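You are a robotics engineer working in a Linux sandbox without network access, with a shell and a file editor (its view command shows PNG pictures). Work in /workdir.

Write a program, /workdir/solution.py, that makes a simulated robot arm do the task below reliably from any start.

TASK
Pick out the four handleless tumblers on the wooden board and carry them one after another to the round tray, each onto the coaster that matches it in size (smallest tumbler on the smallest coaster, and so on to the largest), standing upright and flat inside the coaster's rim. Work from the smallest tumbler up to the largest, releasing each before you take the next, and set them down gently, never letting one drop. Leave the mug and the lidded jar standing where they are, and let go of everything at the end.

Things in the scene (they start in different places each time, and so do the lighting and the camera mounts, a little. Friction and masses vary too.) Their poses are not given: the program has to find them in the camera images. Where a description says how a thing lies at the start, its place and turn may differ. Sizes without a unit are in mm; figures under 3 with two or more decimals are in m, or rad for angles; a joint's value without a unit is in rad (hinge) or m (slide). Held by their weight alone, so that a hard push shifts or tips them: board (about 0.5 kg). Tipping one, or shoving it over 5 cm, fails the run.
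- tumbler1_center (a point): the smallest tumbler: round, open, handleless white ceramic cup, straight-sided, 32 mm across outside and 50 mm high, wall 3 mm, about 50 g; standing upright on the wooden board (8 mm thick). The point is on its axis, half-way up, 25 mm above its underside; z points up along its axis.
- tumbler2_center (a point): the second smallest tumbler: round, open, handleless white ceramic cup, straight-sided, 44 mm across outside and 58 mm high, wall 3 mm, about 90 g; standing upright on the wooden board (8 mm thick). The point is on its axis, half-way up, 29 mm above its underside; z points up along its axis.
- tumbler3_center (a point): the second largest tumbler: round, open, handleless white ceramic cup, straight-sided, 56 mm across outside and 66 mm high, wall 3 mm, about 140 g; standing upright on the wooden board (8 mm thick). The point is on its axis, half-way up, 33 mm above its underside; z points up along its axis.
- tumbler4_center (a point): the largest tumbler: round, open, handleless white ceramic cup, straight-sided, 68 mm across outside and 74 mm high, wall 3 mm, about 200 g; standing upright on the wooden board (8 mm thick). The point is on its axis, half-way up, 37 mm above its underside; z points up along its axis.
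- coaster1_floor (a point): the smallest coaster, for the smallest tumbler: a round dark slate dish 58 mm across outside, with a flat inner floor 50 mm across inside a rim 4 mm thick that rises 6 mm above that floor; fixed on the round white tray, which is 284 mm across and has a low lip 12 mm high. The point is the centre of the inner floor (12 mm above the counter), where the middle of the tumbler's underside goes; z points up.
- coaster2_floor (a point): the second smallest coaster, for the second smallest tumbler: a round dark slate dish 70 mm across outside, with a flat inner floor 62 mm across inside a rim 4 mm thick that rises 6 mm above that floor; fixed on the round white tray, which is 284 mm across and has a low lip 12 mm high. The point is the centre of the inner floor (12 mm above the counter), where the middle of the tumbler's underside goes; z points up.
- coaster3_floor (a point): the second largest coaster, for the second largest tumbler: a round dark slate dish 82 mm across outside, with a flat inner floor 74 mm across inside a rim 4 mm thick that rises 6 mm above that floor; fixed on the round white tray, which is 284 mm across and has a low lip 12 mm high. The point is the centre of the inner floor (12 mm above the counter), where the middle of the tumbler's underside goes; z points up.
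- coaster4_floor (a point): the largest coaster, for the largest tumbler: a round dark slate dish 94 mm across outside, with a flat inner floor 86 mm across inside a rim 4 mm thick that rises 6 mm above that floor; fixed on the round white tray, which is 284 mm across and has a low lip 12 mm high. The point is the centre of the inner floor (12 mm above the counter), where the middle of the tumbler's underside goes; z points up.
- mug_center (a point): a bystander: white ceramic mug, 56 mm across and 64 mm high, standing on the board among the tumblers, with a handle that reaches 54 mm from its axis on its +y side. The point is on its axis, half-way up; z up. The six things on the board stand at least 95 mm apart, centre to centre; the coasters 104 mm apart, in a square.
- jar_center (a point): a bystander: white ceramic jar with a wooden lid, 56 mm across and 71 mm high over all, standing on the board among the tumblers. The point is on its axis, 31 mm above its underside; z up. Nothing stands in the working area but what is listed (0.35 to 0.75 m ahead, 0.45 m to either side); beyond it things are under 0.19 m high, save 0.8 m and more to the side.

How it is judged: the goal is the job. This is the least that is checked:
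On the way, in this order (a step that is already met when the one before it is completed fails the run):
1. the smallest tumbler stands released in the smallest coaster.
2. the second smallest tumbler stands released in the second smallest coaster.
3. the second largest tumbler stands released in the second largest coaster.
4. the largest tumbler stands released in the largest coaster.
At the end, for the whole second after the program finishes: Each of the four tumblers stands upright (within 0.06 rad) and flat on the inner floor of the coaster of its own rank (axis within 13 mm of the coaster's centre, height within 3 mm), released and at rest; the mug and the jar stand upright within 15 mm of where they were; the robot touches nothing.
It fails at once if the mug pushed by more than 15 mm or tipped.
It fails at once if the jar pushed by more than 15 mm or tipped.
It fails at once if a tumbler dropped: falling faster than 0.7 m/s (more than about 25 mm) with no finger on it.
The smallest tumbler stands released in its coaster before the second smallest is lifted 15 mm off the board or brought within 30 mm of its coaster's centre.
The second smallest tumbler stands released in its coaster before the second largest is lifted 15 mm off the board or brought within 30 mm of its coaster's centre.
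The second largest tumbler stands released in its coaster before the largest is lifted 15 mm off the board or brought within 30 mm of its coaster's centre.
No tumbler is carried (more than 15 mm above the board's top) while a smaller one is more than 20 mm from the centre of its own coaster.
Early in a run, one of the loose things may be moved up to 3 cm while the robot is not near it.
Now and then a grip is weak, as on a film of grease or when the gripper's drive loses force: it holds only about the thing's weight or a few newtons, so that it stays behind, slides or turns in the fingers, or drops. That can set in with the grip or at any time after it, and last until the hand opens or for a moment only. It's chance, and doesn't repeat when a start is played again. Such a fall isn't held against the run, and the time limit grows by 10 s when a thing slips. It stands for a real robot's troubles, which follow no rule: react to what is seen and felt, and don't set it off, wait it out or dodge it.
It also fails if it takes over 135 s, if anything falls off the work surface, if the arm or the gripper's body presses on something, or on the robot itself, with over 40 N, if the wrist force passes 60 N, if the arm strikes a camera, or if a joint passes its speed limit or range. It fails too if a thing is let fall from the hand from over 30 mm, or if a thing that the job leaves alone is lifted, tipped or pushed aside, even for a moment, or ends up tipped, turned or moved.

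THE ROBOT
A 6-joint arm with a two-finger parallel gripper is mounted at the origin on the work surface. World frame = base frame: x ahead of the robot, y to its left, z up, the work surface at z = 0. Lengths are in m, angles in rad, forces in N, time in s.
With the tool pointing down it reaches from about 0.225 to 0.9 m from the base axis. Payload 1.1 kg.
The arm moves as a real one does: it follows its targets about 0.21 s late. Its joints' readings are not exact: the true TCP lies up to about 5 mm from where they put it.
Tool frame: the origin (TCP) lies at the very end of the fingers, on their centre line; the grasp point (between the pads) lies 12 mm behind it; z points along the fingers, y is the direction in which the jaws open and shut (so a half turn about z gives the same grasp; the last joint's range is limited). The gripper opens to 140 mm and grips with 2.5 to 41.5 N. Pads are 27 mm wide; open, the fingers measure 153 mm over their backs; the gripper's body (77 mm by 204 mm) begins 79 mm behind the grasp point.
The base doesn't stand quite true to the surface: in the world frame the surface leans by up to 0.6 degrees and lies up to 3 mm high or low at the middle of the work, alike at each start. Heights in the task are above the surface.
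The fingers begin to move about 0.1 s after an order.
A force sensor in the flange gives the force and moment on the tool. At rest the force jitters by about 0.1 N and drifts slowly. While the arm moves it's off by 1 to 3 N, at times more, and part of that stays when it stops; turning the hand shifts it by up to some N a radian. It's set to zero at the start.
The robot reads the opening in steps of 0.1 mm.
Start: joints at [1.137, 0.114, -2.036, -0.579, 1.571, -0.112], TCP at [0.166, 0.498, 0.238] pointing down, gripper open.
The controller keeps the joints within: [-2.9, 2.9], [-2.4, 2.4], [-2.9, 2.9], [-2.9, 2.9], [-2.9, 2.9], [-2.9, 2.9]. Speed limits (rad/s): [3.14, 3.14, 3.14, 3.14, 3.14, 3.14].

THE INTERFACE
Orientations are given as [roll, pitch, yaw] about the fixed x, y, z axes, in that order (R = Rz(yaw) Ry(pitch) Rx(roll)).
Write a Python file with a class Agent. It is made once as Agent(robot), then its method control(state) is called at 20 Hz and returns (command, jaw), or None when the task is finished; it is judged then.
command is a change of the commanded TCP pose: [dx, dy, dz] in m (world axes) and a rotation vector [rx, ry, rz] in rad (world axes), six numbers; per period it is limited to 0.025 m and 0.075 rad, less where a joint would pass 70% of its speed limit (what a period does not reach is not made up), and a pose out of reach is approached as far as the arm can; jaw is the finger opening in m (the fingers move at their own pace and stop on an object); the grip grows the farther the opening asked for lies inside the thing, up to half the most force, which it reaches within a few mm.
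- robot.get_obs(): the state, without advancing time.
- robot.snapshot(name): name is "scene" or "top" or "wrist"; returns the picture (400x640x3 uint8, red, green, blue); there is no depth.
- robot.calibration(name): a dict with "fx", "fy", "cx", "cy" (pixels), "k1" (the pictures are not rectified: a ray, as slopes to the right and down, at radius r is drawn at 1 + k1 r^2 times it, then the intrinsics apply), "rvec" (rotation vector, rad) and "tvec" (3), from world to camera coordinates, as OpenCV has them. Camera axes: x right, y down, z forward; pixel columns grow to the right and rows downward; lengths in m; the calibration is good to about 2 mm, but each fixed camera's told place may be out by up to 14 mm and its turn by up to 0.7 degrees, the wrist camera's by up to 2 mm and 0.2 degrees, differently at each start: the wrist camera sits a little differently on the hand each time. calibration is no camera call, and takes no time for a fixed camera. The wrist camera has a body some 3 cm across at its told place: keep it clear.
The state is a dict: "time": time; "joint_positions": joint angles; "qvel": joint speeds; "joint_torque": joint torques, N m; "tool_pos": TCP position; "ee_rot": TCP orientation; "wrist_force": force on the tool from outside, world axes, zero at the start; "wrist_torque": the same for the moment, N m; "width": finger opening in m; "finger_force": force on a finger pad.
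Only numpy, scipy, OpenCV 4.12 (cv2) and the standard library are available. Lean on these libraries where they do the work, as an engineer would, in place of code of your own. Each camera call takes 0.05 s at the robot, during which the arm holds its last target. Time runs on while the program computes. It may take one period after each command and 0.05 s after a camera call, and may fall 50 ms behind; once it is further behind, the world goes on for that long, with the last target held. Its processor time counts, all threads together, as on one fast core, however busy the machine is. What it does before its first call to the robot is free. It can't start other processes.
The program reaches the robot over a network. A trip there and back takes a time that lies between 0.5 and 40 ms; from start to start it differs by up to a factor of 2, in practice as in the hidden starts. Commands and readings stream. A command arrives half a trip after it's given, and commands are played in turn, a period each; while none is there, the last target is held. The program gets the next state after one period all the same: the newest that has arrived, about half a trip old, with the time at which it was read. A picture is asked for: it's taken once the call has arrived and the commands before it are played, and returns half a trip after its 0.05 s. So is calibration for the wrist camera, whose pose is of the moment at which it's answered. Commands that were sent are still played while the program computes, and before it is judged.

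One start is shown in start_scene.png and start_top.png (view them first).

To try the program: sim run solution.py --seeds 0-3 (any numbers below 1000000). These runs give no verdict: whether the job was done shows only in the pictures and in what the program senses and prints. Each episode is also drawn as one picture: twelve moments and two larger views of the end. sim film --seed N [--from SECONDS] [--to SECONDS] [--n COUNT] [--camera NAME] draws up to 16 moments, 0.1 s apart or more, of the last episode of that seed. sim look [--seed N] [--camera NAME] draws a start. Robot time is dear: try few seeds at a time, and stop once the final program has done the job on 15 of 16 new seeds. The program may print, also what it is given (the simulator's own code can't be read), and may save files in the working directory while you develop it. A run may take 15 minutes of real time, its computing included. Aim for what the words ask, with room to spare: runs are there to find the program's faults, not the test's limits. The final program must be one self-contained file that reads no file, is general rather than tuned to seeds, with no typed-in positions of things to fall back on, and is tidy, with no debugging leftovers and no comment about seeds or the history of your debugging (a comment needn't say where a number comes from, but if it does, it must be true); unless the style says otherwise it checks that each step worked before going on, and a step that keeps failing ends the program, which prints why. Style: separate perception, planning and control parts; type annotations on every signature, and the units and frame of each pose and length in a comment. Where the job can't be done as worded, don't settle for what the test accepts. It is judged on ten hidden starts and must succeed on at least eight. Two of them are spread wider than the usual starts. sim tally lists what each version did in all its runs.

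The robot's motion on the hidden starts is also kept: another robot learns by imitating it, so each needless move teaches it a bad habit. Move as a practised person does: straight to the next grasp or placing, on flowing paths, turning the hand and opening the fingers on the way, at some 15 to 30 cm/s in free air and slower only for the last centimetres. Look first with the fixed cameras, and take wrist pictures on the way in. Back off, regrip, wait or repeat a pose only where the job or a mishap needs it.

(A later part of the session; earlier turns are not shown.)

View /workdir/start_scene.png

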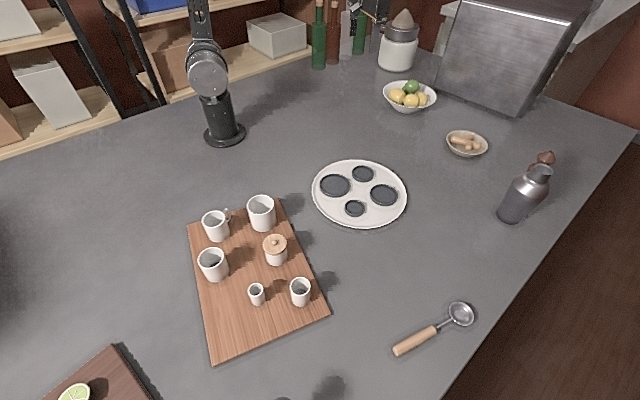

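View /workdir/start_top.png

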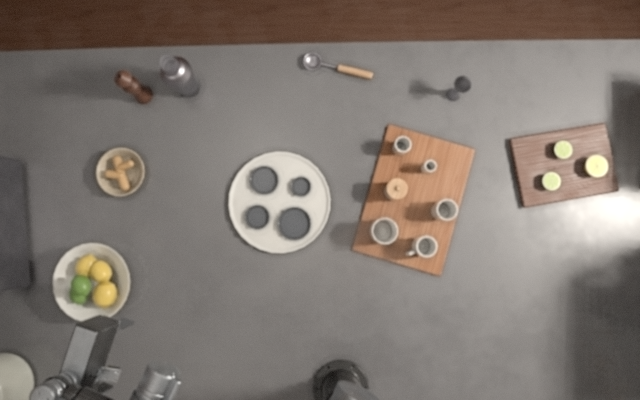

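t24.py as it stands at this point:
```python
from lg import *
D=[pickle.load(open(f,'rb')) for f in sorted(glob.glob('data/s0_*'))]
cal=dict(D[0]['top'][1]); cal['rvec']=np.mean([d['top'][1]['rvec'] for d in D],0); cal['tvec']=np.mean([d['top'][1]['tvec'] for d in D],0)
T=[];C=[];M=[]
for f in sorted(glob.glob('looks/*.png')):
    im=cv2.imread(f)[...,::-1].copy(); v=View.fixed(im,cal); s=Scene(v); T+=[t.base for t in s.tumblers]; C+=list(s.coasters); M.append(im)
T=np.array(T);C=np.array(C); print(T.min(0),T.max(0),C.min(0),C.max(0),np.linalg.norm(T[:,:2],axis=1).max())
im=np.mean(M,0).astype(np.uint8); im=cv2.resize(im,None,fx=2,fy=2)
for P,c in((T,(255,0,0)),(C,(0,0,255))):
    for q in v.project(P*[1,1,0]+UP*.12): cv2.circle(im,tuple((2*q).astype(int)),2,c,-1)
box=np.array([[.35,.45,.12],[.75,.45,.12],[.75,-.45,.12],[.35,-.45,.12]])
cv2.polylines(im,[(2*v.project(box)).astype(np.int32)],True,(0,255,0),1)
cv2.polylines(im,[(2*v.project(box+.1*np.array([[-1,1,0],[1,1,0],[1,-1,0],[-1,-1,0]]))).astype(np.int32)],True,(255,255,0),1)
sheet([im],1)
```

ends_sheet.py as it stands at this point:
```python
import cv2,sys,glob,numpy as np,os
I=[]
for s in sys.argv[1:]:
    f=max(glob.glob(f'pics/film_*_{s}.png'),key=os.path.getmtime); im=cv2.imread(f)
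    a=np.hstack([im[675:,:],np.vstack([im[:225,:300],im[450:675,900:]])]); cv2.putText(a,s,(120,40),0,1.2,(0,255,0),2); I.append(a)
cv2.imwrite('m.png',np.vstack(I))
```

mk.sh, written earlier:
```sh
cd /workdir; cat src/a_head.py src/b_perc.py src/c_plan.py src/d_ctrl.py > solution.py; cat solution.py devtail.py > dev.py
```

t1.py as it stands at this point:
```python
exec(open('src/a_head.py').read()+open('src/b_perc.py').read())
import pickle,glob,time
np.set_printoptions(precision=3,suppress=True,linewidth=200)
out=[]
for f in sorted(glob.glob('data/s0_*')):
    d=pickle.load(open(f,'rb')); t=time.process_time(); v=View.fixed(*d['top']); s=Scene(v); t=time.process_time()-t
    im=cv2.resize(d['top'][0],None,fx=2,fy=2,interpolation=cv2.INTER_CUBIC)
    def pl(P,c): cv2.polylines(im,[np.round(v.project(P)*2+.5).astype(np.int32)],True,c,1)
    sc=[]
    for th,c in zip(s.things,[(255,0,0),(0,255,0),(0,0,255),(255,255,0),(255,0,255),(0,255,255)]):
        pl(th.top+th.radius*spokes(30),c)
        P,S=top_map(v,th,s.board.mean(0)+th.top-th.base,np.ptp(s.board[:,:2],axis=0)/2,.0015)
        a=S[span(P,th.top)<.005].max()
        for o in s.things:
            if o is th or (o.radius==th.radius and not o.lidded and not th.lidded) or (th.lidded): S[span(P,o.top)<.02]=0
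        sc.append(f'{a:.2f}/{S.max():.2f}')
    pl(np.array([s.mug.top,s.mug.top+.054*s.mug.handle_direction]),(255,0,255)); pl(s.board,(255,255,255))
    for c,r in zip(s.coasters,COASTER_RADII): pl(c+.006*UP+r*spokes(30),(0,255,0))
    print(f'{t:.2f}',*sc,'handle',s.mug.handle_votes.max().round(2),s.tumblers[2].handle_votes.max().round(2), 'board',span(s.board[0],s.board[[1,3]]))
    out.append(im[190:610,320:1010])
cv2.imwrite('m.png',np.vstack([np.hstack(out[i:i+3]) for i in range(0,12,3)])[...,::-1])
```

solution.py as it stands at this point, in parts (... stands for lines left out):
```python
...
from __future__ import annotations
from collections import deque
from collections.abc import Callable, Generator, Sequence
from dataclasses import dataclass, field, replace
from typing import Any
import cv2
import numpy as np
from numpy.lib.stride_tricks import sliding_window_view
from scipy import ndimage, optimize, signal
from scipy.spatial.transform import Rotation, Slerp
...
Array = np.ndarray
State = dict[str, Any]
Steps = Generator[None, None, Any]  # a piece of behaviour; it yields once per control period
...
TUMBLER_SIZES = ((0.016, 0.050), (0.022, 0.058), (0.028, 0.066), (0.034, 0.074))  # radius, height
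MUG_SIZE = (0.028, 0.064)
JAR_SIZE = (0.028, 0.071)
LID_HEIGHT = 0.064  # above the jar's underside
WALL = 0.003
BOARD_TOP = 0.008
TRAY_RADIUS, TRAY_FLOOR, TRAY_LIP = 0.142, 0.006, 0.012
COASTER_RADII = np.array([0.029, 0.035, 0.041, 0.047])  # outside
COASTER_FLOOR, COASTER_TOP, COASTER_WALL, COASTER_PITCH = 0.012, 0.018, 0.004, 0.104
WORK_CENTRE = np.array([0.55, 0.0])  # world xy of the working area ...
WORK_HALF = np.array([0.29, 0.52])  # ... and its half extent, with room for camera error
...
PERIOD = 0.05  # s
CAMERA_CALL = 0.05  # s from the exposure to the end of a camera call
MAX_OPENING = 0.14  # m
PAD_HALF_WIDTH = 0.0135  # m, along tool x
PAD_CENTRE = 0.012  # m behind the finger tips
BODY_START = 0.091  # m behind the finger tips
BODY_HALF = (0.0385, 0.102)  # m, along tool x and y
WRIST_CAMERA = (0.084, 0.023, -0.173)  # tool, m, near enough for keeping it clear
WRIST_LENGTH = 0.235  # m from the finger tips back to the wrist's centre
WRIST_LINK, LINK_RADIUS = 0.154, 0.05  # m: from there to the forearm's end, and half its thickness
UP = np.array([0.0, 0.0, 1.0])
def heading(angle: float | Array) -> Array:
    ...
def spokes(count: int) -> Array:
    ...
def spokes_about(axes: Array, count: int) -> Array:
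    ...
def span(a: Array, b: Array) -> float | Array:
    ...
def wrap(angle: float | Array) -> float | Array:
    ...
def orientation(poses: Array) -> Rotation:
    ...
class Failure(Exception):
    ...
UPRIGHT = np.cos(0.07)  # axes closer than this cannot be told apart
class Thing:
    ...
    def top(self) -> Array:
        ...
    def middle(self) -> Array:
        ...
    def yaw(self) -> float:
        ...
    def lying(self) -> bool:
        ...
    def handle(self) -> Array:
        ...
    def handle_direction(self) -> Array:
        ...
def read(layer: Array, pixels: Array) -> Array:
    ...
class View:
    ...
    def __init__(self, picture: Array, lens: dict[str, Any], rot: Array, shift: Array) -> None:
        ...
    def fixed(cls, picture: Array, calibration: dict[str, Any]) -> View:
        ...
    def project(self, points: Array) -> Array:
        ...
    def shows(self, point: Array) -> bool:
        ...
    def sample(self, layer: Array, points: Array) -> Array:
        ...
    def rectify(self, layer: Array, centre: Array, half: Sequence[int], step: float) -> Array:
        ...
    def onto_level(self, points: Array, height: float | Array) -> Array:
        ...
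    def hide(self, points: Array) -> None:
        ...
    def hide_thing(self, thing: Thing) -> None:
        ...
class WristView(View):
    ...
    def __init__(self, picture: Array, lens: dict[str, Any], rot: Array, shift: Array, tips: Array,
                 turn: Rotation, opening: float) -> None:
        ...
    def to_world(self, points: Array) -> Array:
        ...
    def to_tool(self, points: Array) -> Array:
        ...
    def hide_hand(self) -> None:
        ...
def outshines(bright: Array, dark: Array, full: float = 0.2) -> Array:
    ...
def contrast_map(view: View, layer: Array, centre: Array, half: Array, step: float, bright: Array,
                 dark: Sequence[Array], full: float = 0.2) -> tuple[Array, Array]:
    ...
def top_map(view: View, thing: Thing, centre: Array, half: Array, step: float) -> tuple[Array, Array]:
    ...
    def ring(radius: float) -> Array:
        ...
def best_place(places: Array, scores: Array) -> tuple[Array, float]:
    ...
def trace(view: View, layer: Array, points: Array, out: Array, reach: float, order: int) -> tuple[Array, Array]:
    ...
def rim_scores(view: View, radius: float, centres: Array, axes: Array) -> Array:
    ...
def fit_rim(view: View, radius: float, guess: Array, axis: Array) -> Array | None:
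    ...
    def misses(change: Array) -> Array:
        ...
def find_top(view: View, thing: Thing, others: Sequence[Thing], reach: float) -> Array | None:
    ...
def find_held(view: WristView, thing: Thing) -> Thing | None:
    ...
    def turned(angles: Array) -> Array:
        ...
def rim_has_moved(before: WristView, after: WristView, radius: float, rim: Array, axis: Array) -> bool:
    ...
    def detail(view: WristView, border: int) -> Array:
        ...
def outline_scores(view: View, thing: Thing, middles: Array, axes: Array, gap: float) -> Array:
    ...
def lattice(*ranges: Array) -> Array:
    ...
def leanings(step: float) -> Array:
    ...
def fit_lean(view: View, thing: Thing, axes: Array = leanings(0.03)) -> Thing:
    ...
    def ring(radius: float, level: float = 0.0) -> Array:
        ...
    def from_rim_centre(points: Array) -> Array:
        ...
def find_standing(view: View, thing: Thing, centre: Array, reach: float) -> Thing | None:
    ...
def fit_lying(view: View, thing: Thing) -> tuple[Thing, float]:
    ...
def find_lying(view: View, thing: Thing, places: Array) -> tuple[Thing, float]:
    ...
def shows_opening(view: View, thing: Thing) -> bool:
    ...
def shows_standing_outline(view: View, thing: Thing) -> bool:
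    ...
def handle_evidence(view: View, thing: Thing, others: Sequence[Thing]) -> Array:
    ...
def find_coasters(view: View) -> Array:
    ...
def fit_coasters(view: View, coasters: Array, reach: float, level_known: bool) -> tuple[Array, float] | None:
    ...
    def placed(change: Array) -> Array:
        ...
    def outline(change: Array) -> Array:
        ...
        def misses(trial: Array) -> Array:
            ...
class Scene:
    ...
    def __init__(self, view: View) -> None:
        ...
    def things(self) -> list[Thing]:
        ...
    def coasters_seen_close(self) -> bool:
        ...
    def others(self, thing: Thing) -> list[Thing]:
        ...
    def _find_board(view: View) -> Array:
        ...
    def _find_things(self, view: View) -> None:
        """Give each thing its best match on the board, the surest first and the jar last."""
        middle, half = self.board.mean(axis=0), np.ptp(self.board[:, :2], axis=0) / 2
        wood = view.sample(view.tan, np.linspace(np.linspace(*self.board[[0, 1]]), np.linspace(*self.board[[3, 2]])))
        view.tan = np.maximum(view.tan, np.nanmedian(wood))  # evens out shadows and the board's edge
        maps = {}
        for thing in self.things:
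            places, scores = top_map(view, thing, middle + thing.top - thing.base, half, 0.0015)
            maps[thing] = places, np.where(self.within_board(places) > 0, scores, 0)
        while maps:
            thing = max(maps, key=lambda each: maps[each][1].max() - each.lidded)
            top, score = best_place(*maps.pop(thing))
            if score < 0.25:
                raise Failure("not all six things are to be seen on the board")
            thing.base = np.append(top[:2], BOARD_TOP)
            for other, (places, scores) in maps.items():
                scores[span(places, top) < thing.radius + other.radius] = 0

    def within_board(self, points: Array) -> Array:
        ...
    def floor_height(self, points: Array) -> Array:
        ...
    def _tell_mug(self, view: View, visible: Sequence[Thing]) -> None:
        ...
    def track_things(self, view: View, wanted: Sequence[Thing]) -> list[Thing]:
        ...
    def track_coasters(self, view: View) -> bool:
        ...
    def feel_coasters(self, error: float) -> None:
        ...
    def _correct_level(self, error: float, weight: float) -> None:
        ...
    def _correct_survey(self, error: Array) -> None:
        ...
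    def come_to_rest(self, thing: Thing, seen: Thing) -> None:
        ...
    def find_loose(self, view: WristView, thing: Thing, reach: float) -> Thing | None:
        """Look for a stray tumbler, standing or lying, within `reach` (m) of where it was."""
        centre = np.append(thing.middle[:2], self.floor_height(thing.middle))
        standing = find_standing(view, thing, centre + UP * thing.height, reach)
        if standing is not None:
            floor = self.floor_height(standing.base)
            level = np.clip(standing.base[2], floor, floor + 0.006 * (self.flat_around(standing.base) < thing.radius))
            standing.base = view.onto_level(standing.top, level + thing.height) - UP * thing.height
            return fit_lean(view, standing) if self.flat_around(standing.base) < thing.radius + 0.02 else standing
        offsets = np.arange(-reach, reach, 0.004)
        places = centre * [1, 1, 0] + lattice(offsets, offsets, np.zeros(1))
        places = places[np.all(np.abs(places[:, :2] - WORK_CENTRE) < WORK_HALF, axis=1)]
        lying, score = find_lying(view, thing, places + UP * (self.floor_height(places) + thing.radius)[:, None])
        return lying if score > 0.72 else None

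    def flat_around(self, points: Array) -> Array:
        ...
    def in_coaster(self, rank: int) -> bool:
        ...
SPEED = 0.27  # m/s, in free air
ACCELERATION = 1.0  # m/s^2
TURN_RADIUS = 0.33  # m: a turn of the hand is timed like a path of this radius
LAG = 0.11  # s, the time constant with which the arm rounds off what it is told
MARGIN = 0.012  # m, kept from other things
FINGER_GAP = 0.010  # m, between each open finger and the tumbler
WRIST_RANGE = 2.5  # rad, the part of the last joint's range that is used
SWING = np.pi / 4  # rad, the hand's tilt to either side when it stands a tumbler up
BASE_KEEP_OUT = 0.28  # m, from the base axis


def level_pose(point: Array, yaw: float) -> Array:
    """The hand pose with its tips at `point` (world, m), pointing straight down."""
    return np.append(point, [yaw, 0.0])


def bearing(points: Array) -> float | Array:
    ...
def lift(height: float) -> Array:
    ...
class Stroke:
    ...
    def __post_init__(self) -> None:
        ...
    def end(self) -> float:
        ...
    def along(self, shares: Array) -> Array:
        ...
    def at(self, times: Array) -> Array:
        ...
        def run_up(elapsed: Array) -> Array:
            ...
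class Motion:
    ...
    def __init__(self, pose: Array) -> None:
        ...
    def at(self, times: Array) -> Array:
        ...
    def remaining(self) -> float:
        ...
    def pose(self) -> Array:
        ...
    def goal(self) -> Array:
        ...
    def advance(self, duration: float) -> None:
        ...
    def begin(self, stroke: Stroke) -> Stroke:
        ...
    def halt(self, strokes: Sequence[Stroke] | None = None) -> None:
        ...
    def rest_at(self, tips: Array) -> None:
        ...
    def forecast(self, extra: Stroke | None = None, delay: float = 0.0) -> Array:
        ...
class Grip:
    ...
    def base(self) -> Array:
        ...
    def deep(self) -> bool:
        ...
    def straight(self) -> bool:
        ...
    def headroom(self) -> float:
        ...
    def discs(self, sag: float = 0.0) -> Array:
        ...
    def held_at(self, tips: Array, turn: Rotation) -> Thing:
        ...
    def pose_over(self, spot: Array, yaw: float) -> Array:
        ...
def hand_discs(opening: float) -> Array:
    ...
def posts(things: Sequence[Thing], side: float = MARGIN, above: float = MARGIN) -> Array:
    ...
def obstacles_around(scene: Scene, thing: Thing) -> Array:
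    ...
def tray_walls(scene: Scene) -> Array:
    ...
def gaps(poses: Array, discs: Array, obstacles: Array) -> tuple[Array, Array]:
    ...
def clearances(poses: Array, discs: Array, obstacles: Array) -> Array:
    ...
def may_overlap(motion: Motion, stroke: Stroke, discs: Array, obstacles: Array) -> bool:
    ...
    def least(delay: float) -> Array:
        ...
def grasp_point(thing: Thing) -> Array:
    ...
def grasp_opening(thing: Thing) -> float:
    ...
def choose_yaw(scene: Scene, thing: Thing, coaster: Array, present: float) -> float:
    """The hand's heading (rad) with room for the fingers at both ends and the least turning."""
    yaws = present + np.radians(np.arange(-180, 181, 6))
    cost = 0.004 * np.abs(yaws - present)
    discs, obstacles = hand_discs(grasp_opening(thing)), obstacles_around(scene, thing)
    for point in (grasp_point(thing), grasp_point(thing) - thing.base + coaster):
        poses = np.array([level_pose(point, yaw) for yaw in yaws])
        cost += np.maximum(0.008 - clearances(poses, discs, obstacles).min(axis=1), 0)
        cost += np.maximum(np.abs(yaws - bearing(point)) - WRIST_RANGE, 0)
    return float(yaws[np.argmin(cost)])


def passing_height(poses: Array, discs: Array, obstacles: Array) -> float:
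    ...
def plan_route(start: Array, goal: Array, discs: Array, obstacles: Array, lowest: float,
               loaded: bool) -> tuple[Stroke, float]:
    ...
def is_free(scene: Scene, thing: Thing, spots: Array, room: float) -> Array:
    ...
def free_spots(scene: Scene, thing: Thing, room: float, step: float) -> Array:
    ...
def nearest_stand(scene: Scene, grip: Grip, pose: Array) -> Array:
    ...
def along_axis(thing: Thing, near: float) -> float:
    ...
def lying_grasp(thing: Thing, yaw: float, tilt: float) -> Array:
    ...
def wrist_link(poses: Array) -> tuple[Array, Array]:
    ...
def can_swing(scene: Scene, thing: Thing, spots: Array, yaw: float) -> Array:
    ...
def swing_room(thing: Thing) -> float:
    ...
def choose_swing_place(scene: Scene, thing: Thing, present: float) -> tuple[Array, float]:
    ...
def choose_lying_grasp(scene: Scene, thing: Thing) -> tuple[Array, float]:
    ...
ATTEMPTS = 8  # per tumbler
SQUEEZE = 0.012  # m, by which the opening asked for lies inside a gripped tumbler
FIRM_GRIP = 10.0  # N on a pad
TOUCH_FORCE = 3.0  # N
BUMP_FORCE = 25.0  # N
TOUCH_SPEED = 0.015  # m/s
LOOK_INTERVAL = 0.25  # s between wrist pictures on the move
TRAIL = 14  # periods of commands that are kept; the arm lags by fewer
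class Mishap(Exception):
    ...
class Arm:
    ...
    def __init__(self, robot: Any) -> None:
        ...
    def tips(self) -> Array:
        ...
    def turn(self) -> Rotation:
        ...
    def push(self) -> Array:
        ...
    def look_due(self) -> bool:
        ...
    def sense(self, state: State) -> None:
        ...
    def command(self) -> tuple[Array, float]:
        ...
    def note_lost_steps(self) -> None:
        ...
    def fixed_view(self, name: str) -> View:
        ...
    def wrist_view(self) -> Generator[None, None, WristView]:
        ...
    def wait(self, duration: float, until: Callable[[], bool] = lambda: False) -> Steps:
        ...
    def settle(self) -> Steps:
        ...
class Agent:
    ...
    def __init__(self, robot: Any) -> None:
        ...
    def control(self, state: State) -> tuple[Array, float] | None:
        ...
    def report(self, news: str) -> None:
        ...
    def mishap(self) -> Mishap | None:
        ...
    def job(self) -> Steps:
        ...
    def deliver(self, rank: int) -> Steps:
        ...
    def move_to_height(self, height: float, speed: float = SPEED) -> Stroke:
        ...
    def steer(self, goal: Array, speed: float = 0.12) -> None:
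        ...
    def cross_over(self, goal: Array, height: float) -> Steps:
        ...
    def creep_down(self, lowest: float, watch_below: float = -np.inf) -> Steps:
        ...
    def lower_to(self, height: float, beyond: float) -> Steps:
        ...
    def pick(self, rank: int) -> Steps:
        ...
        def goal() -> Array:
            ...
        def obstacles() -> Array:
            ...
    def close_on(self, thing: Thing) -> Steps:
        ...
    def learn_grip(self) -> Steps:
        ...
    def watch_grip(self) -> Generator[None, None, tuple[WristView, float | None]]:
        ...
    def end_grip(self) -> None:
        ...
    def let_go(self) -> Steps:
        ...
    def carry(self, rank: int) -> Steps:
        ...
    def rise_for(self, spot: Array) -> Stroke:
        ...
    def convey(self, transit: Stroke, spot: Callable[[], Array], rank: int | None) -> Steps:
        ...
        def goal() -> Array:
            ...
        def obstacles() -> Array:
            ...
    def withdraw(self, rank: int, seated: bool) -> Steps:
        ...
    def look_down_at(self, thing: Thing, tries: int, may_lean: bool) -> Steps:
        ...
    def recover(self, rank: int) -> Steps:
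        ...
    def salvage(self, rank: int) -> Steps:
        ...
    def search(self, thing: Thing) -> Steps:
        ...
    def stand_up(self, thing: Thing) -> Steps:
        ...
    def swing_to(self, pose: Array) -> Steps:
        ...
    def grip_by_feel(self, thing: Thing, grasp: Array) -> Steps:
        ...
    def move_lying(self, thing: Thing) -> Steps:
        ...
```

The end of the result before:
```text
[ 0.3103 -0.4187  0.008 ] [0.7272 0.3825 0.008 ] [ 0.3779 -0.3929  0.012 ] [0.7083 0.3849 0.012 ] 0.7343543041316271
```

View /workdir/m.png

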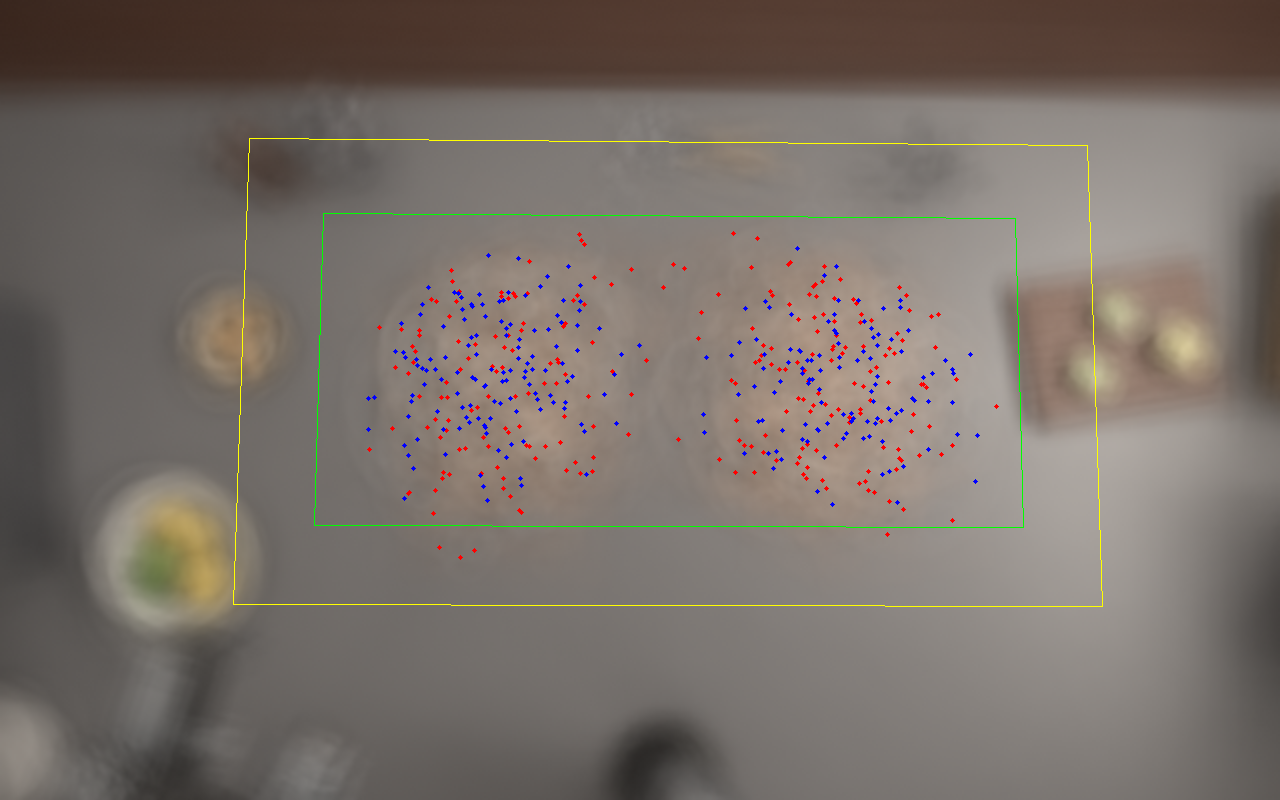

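```bash
cd /workdir && python3 - <<'E'
p='src/c_plan.py'; s=open(p).read()
s=s.replace("""        cost += np.maximum(np.abs(yaws - bearing(point)) - WRIST_RANGE, 0)
""","""        cost += np.maximum(np.abs(yaws - bearing(point)) - WRIST_RANGE, 0)
        extent = np.abs(point[:2]) + BODY_HALF[1] * np.abs(heading(yaws + np.pi / 2)[:, :2])
        cost += 0.15 * np.maximum(extent - CLEAR_OF_CLUTTER, 0).sum(axis=1)
""").replace("""BASE_KEEP_OUT = 0.28  # m, from the base axis
""","""BASE_KEEP_OUT = 0.28  # m, from the base axis
CLEAR_OF_CLUTTER = np.array([0.77, 0.47])  # world x and |y|, m: the gripper's body had best stay within
""")
open(p,'w').write(s)
p='src/b_perc.py'; s=open(p).read()
s=s.replace("""            maps[thing] = places, np.where(self.within_board(places) > 0, scores, 0)
""","""            maps[thing] = places, scores * (in_working_area(places) & (self.within_board(places) > 0))
""").replace("""        places = places[np.all(np.abs(places[:, :2] - WORK_CENTRE) < WORK_HALF, axis=1)]
""","""        places = places[in_working_area(places)]
""")
open(p,'w').write(s)
p='src/a_head.py'; s=open(p).read()
s=s.replace('''def wrap(''','''def in_working_area(points: Array) -> Array:
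    """Whether world points (m) lie over the working area."""
    return np.all(np.abs(points[..., :2] - WORK_CENTRE) < WORK_HALF, axis=-1)


def wrap(''')
open(p,'w').write(s)
E
sh mk.sh; awk 'length>120' solution.py; python3 t24.py; sim run solution.py --seeds 34-37; python3 ends_sheet.py 34 35 36 37
```

View /workdir/m.png

```text
[ 0.3103 -0.4187  0.008 ] [0.7272 0.3825 0.008 ] [ 0.3779 -0.3929  0.012 ] [0.7083 0.3849 0.012 ] 0.7343543041316271
seed 34: ran (25.97 s, 0.13 s of it while the program computed)
  peaks (forces smoothed over 0.04 s; joint_speed as a share of its limit): {'wrist_N': 18.12, 'joint_speed': 0.25}
  printed:
      6.81 s  tumbler 1 stands in its coaster
     13.12 s  tumbler 2 stands in its coaster
     18.85 s  tumbler 3 stands in its coaster
     23.87 s  tumbler 4 stands in its coaster
seed 35: ran (30.29 s, 0.19 s of it while the program computed)
  peaks (forces smoothed over 0.04 s; joint_speed as a share of its limit): {'wrist_N': 10.99, 'joint_speed': 0.26}
  printed:
      7.77 s  tumbler 1 stands in its coaster
     14.54 s  tumbler 2 stands in its coaster
     22.02 s  tumbler 3 stands in its coaster
     28.19 s  tumbler 4 stands in its coaster
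seed 36: ran (26.67 s, 0.21 s of it while the program computed)
  peaks (forces smoothed over 0.04 s; joint_speed as a share of its limit): {'wrist_N': 7.77, 'joint_speed': 0.31}
  printed:
      6.53 s  tumbler 1 stands in its coaster
     12.80 s  tumbler 2 stands in its coaster
     18.91 s  tumbler 3 stands in its coaster
     24.57 s  tumbler 4 stands in its coaster
seed 37: ran (27.67 s, 0.2 s of it while the program computed)
  peaks (forces smoothed over 0.04 s; joint_speed as a share of its limit): {'wrist_N': 13.82, 'joint_speed': 0.23}
  printed:
      7.88 s  tumbler 1 stands in its coaster
     13.16 s  tumbler 2 stands in its coaster
     19.14 s  tumbler 3 stands in its coaster
     25.57 s  tumbler 4 stands in its coaster
seed 34 drawn, picture: /workdir/pics/film_63_34.png
seed 35 drawn, picture: /workdir/pics/film_63_35.png
seed 36 drawn, picture: /workdir/pics/film_63_36.png
seed 37 drawn, picture: /workdir/pics/film_63_37.png
4 run
```

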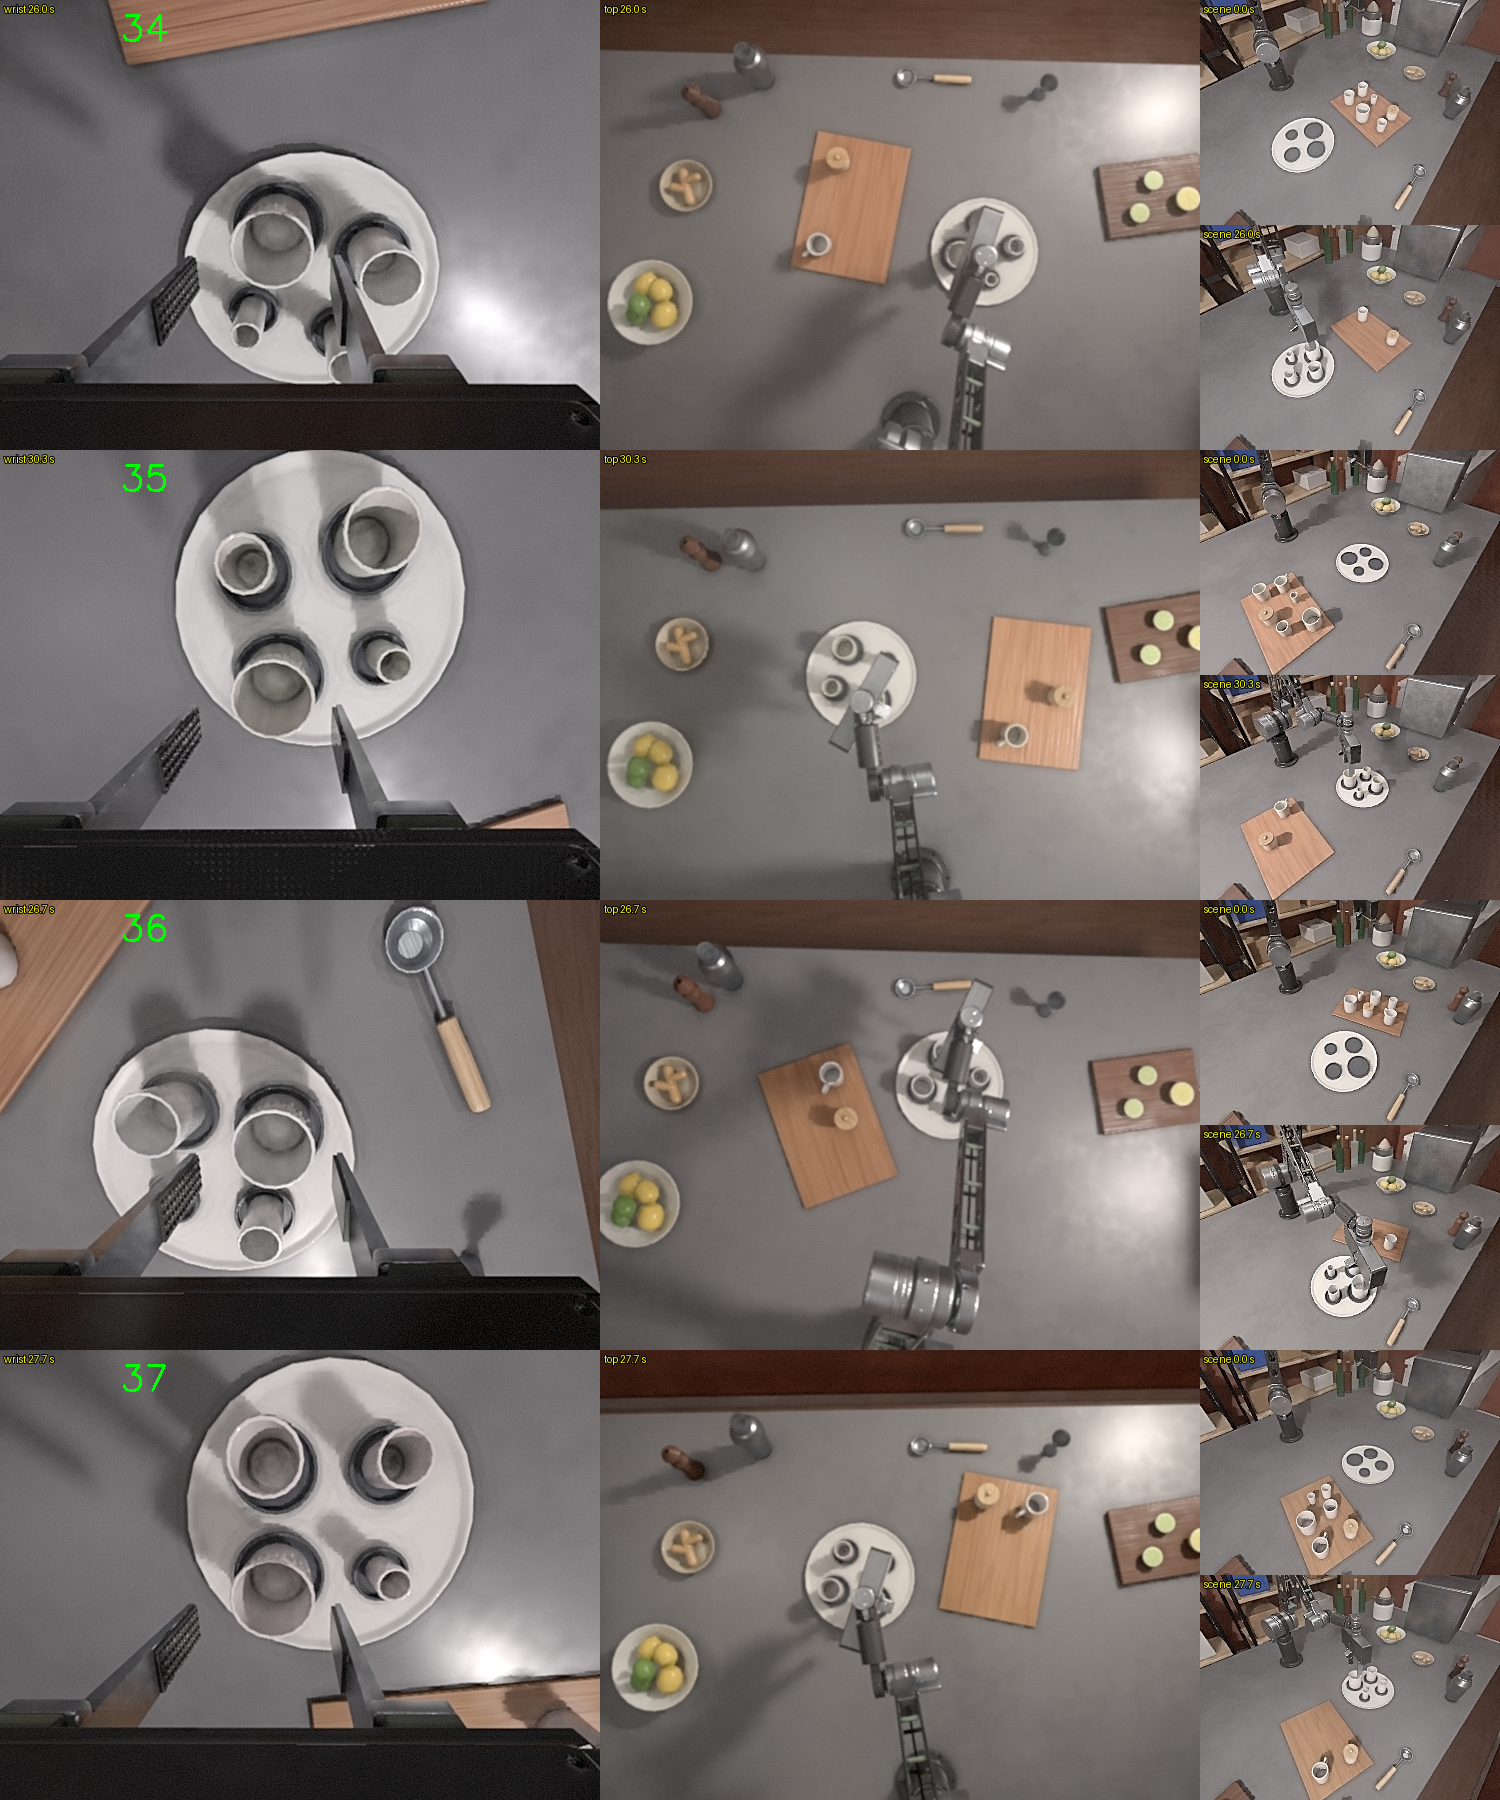

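```bash
cd /workdir && sim run solution.py --seeds 38-41; python3 ends_sheet.py 38 39 40 41
```

View /workdir/m.png

```text
seed 38: ran (28.02 s, 0.15 s of it while the program computed)
  peaks (forces smoothed over 0.04 s; joint_speed as a share of its limit): {'wrist_N': 8.12, 'joint_speed': 0.23}
  printed:
      7.39 s  tumbler 1 stands in its coaster
     14.12 s  tumbler 2 stands in its coaster
     20.19 s  tumbler 3 stands in its coaster
     25.92 s  tumbler 4 stands in its coaster
seed 39: ran (28.03 s, 0.17 s of it while the program computed)
  peaks (forces smoothed over 0.04 s; joint_speed as a share of its limit): {'wrist_N': 10.96, 'joint_speed': 0.28}
  printed:
      6.98 s  tumbler 1 stands in its coaster
     13.80 s  tumbler 2 stands in its coaster
     19.52 s  tumbler 3 stands in its coaster
     25.93 s  tumbler 4 stands in its coaster
seed 40: ran (27.45 s, 0.24 s of it while the program computed)
  peaks (forces smoothed over 0.04 s; joint_speed as a share of its limit): {'wrist_N': 8.5, 'joint_speed': 0.25}
  printed:
      8.32 s  tumbler 1 stands in its coaster
     14.00 s  tumbler 2 stands in its coaster
     20.07 s  tumbler 3 stands in its coaster
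     25.35 s  tumbler 4 stands in its coaster
seed 41: ran (34.03 s, 0.17 s of it while the program computed)
  peaks (forces smoothed over 0.04 s; joint_speed as a share of its limit): {'wrist_N': 14.36, 'joint_speed': 0.35}
  printed:
      7.40 s  tumbler 1 stands in its coaster
     11.06 s  tumbler 2: the grip lost its force
     18.18 s  tumbler 2 stands in its coaster
     25.21 s  tumbler 3 stands in its coaster
     31.93 s  tumbler 4 stands in its coaster
seed 38 drawn, picture: /workdir/pics/film_67_38.png
seed 39 drawn, picture: /workdir/pics/film_67_39.png
seed 40 drawn, picture: /workdir/pics/film_67_40.png
seed 41 drawn, picture: /workdir/pics/film_67_41.png
4 run
```

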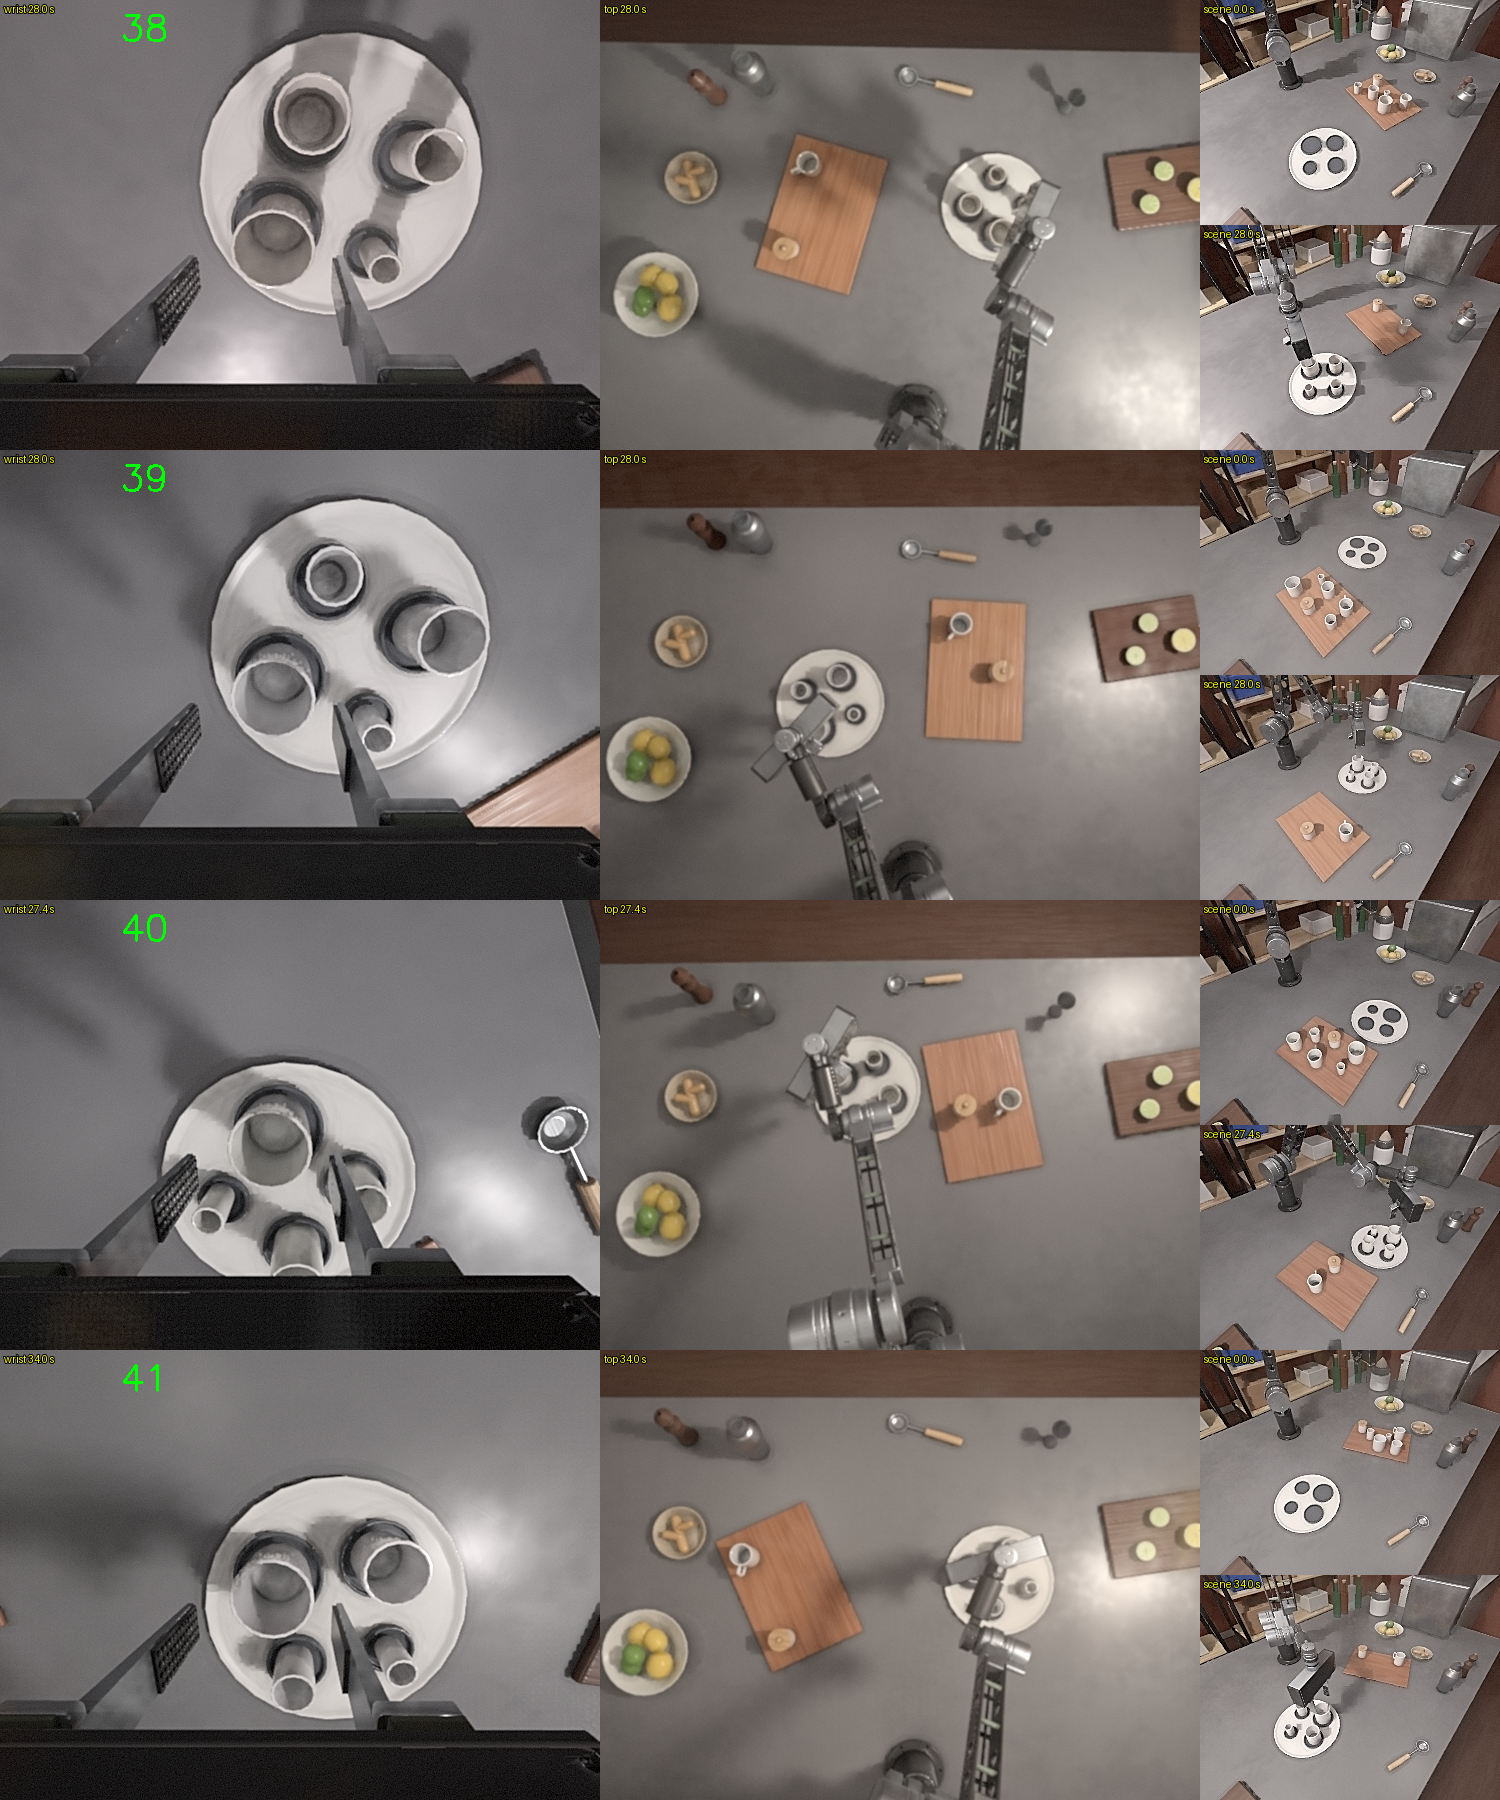

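```bash
cd /workdir && sim run solution.py --seeds 42-45; python3 ends_sheet.py 42 43 44 45
```

View /workdir/m.png

```text
seed 42: ran (31.8 s, 0.11 s of it while the program computed)
  peaks (forces smoothed over 0.04 s; joint_speed as a share of its limit): {'wrist_N': 11.7, 'joint_speed': 0.31}
  printed:
      3.48 s  tumbler 1: the grip lost its force
      9.89 s  tumbler 1 stands in its coaster
     16.21 s  tumbler 2 stands in its coaster
     22.62 s  tumbler 3 stands in its coaster
     29.70 s  tumbler 4 stands in its coaster
seed 43: ran (29.19 s, 0.17 s of it while the program computed)
  peaks (forces smoothed over 0.04 s; joint_speed as a share of its limit): {'wrist_N': 15.99, 'joint_speed': 0.29}
  printed:
      7.53 s  tumbler 1 stands in its coaster
     12.85 s  tumbler 2 stands in its coaster
     20.22 s  tumbler 3 stands in its coaster
     27.09 s  tumbler 4 stands in its coaster
seed 44: ran (30.09 s, 0.21 s of it while the program computed)
  peaks (forces smoothed over 0.04 s; joint_speed as a share of its limit): {'wrist_N': 14.75, 'joint_speed': 0.39}
  printed:
      7.50 s  tumbler 1 stands in its coaster
     14.28 s  tumbler 2 stands in its coaster
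     20.96 s  tumbler 3 stands in its coaster
     27.99 s  tumbler 4 stands in its coaster
seed 45: ran (35.16 s, 0.15 s of it while the program computed)
  peaks (forces smoothed over 0.04 s; joint_speed as a share of its limit): {'wrist_N': 24.69, 'joint_speed': 0.23}
  printed:
      4.37 s  tumbler 1: the grip lost its force
     11.34 s  tumbler 1: the hand ran into something
     12.44 s  tumbler 1: it is not seen standing in its coaster
     13.19 s  tumbler 1 stands in its coaster
     19.21 s  tumbler 2 stands in its coaster
     26.03 s  tumbler 3 stands in its coaster
     33.06 s  tumbler 4 stands in its coaster
seed 42 drawn, picture: /workdir/pics/film_71_42.png
seed 43 drawn, picture: /workdir/pics/film_71_43.png
seed 44 drawn, picture: /workdir/pics/film_71_44.png
seed 45 drawn, picture: /workdir/pics/film_71_45.png
4 run
```

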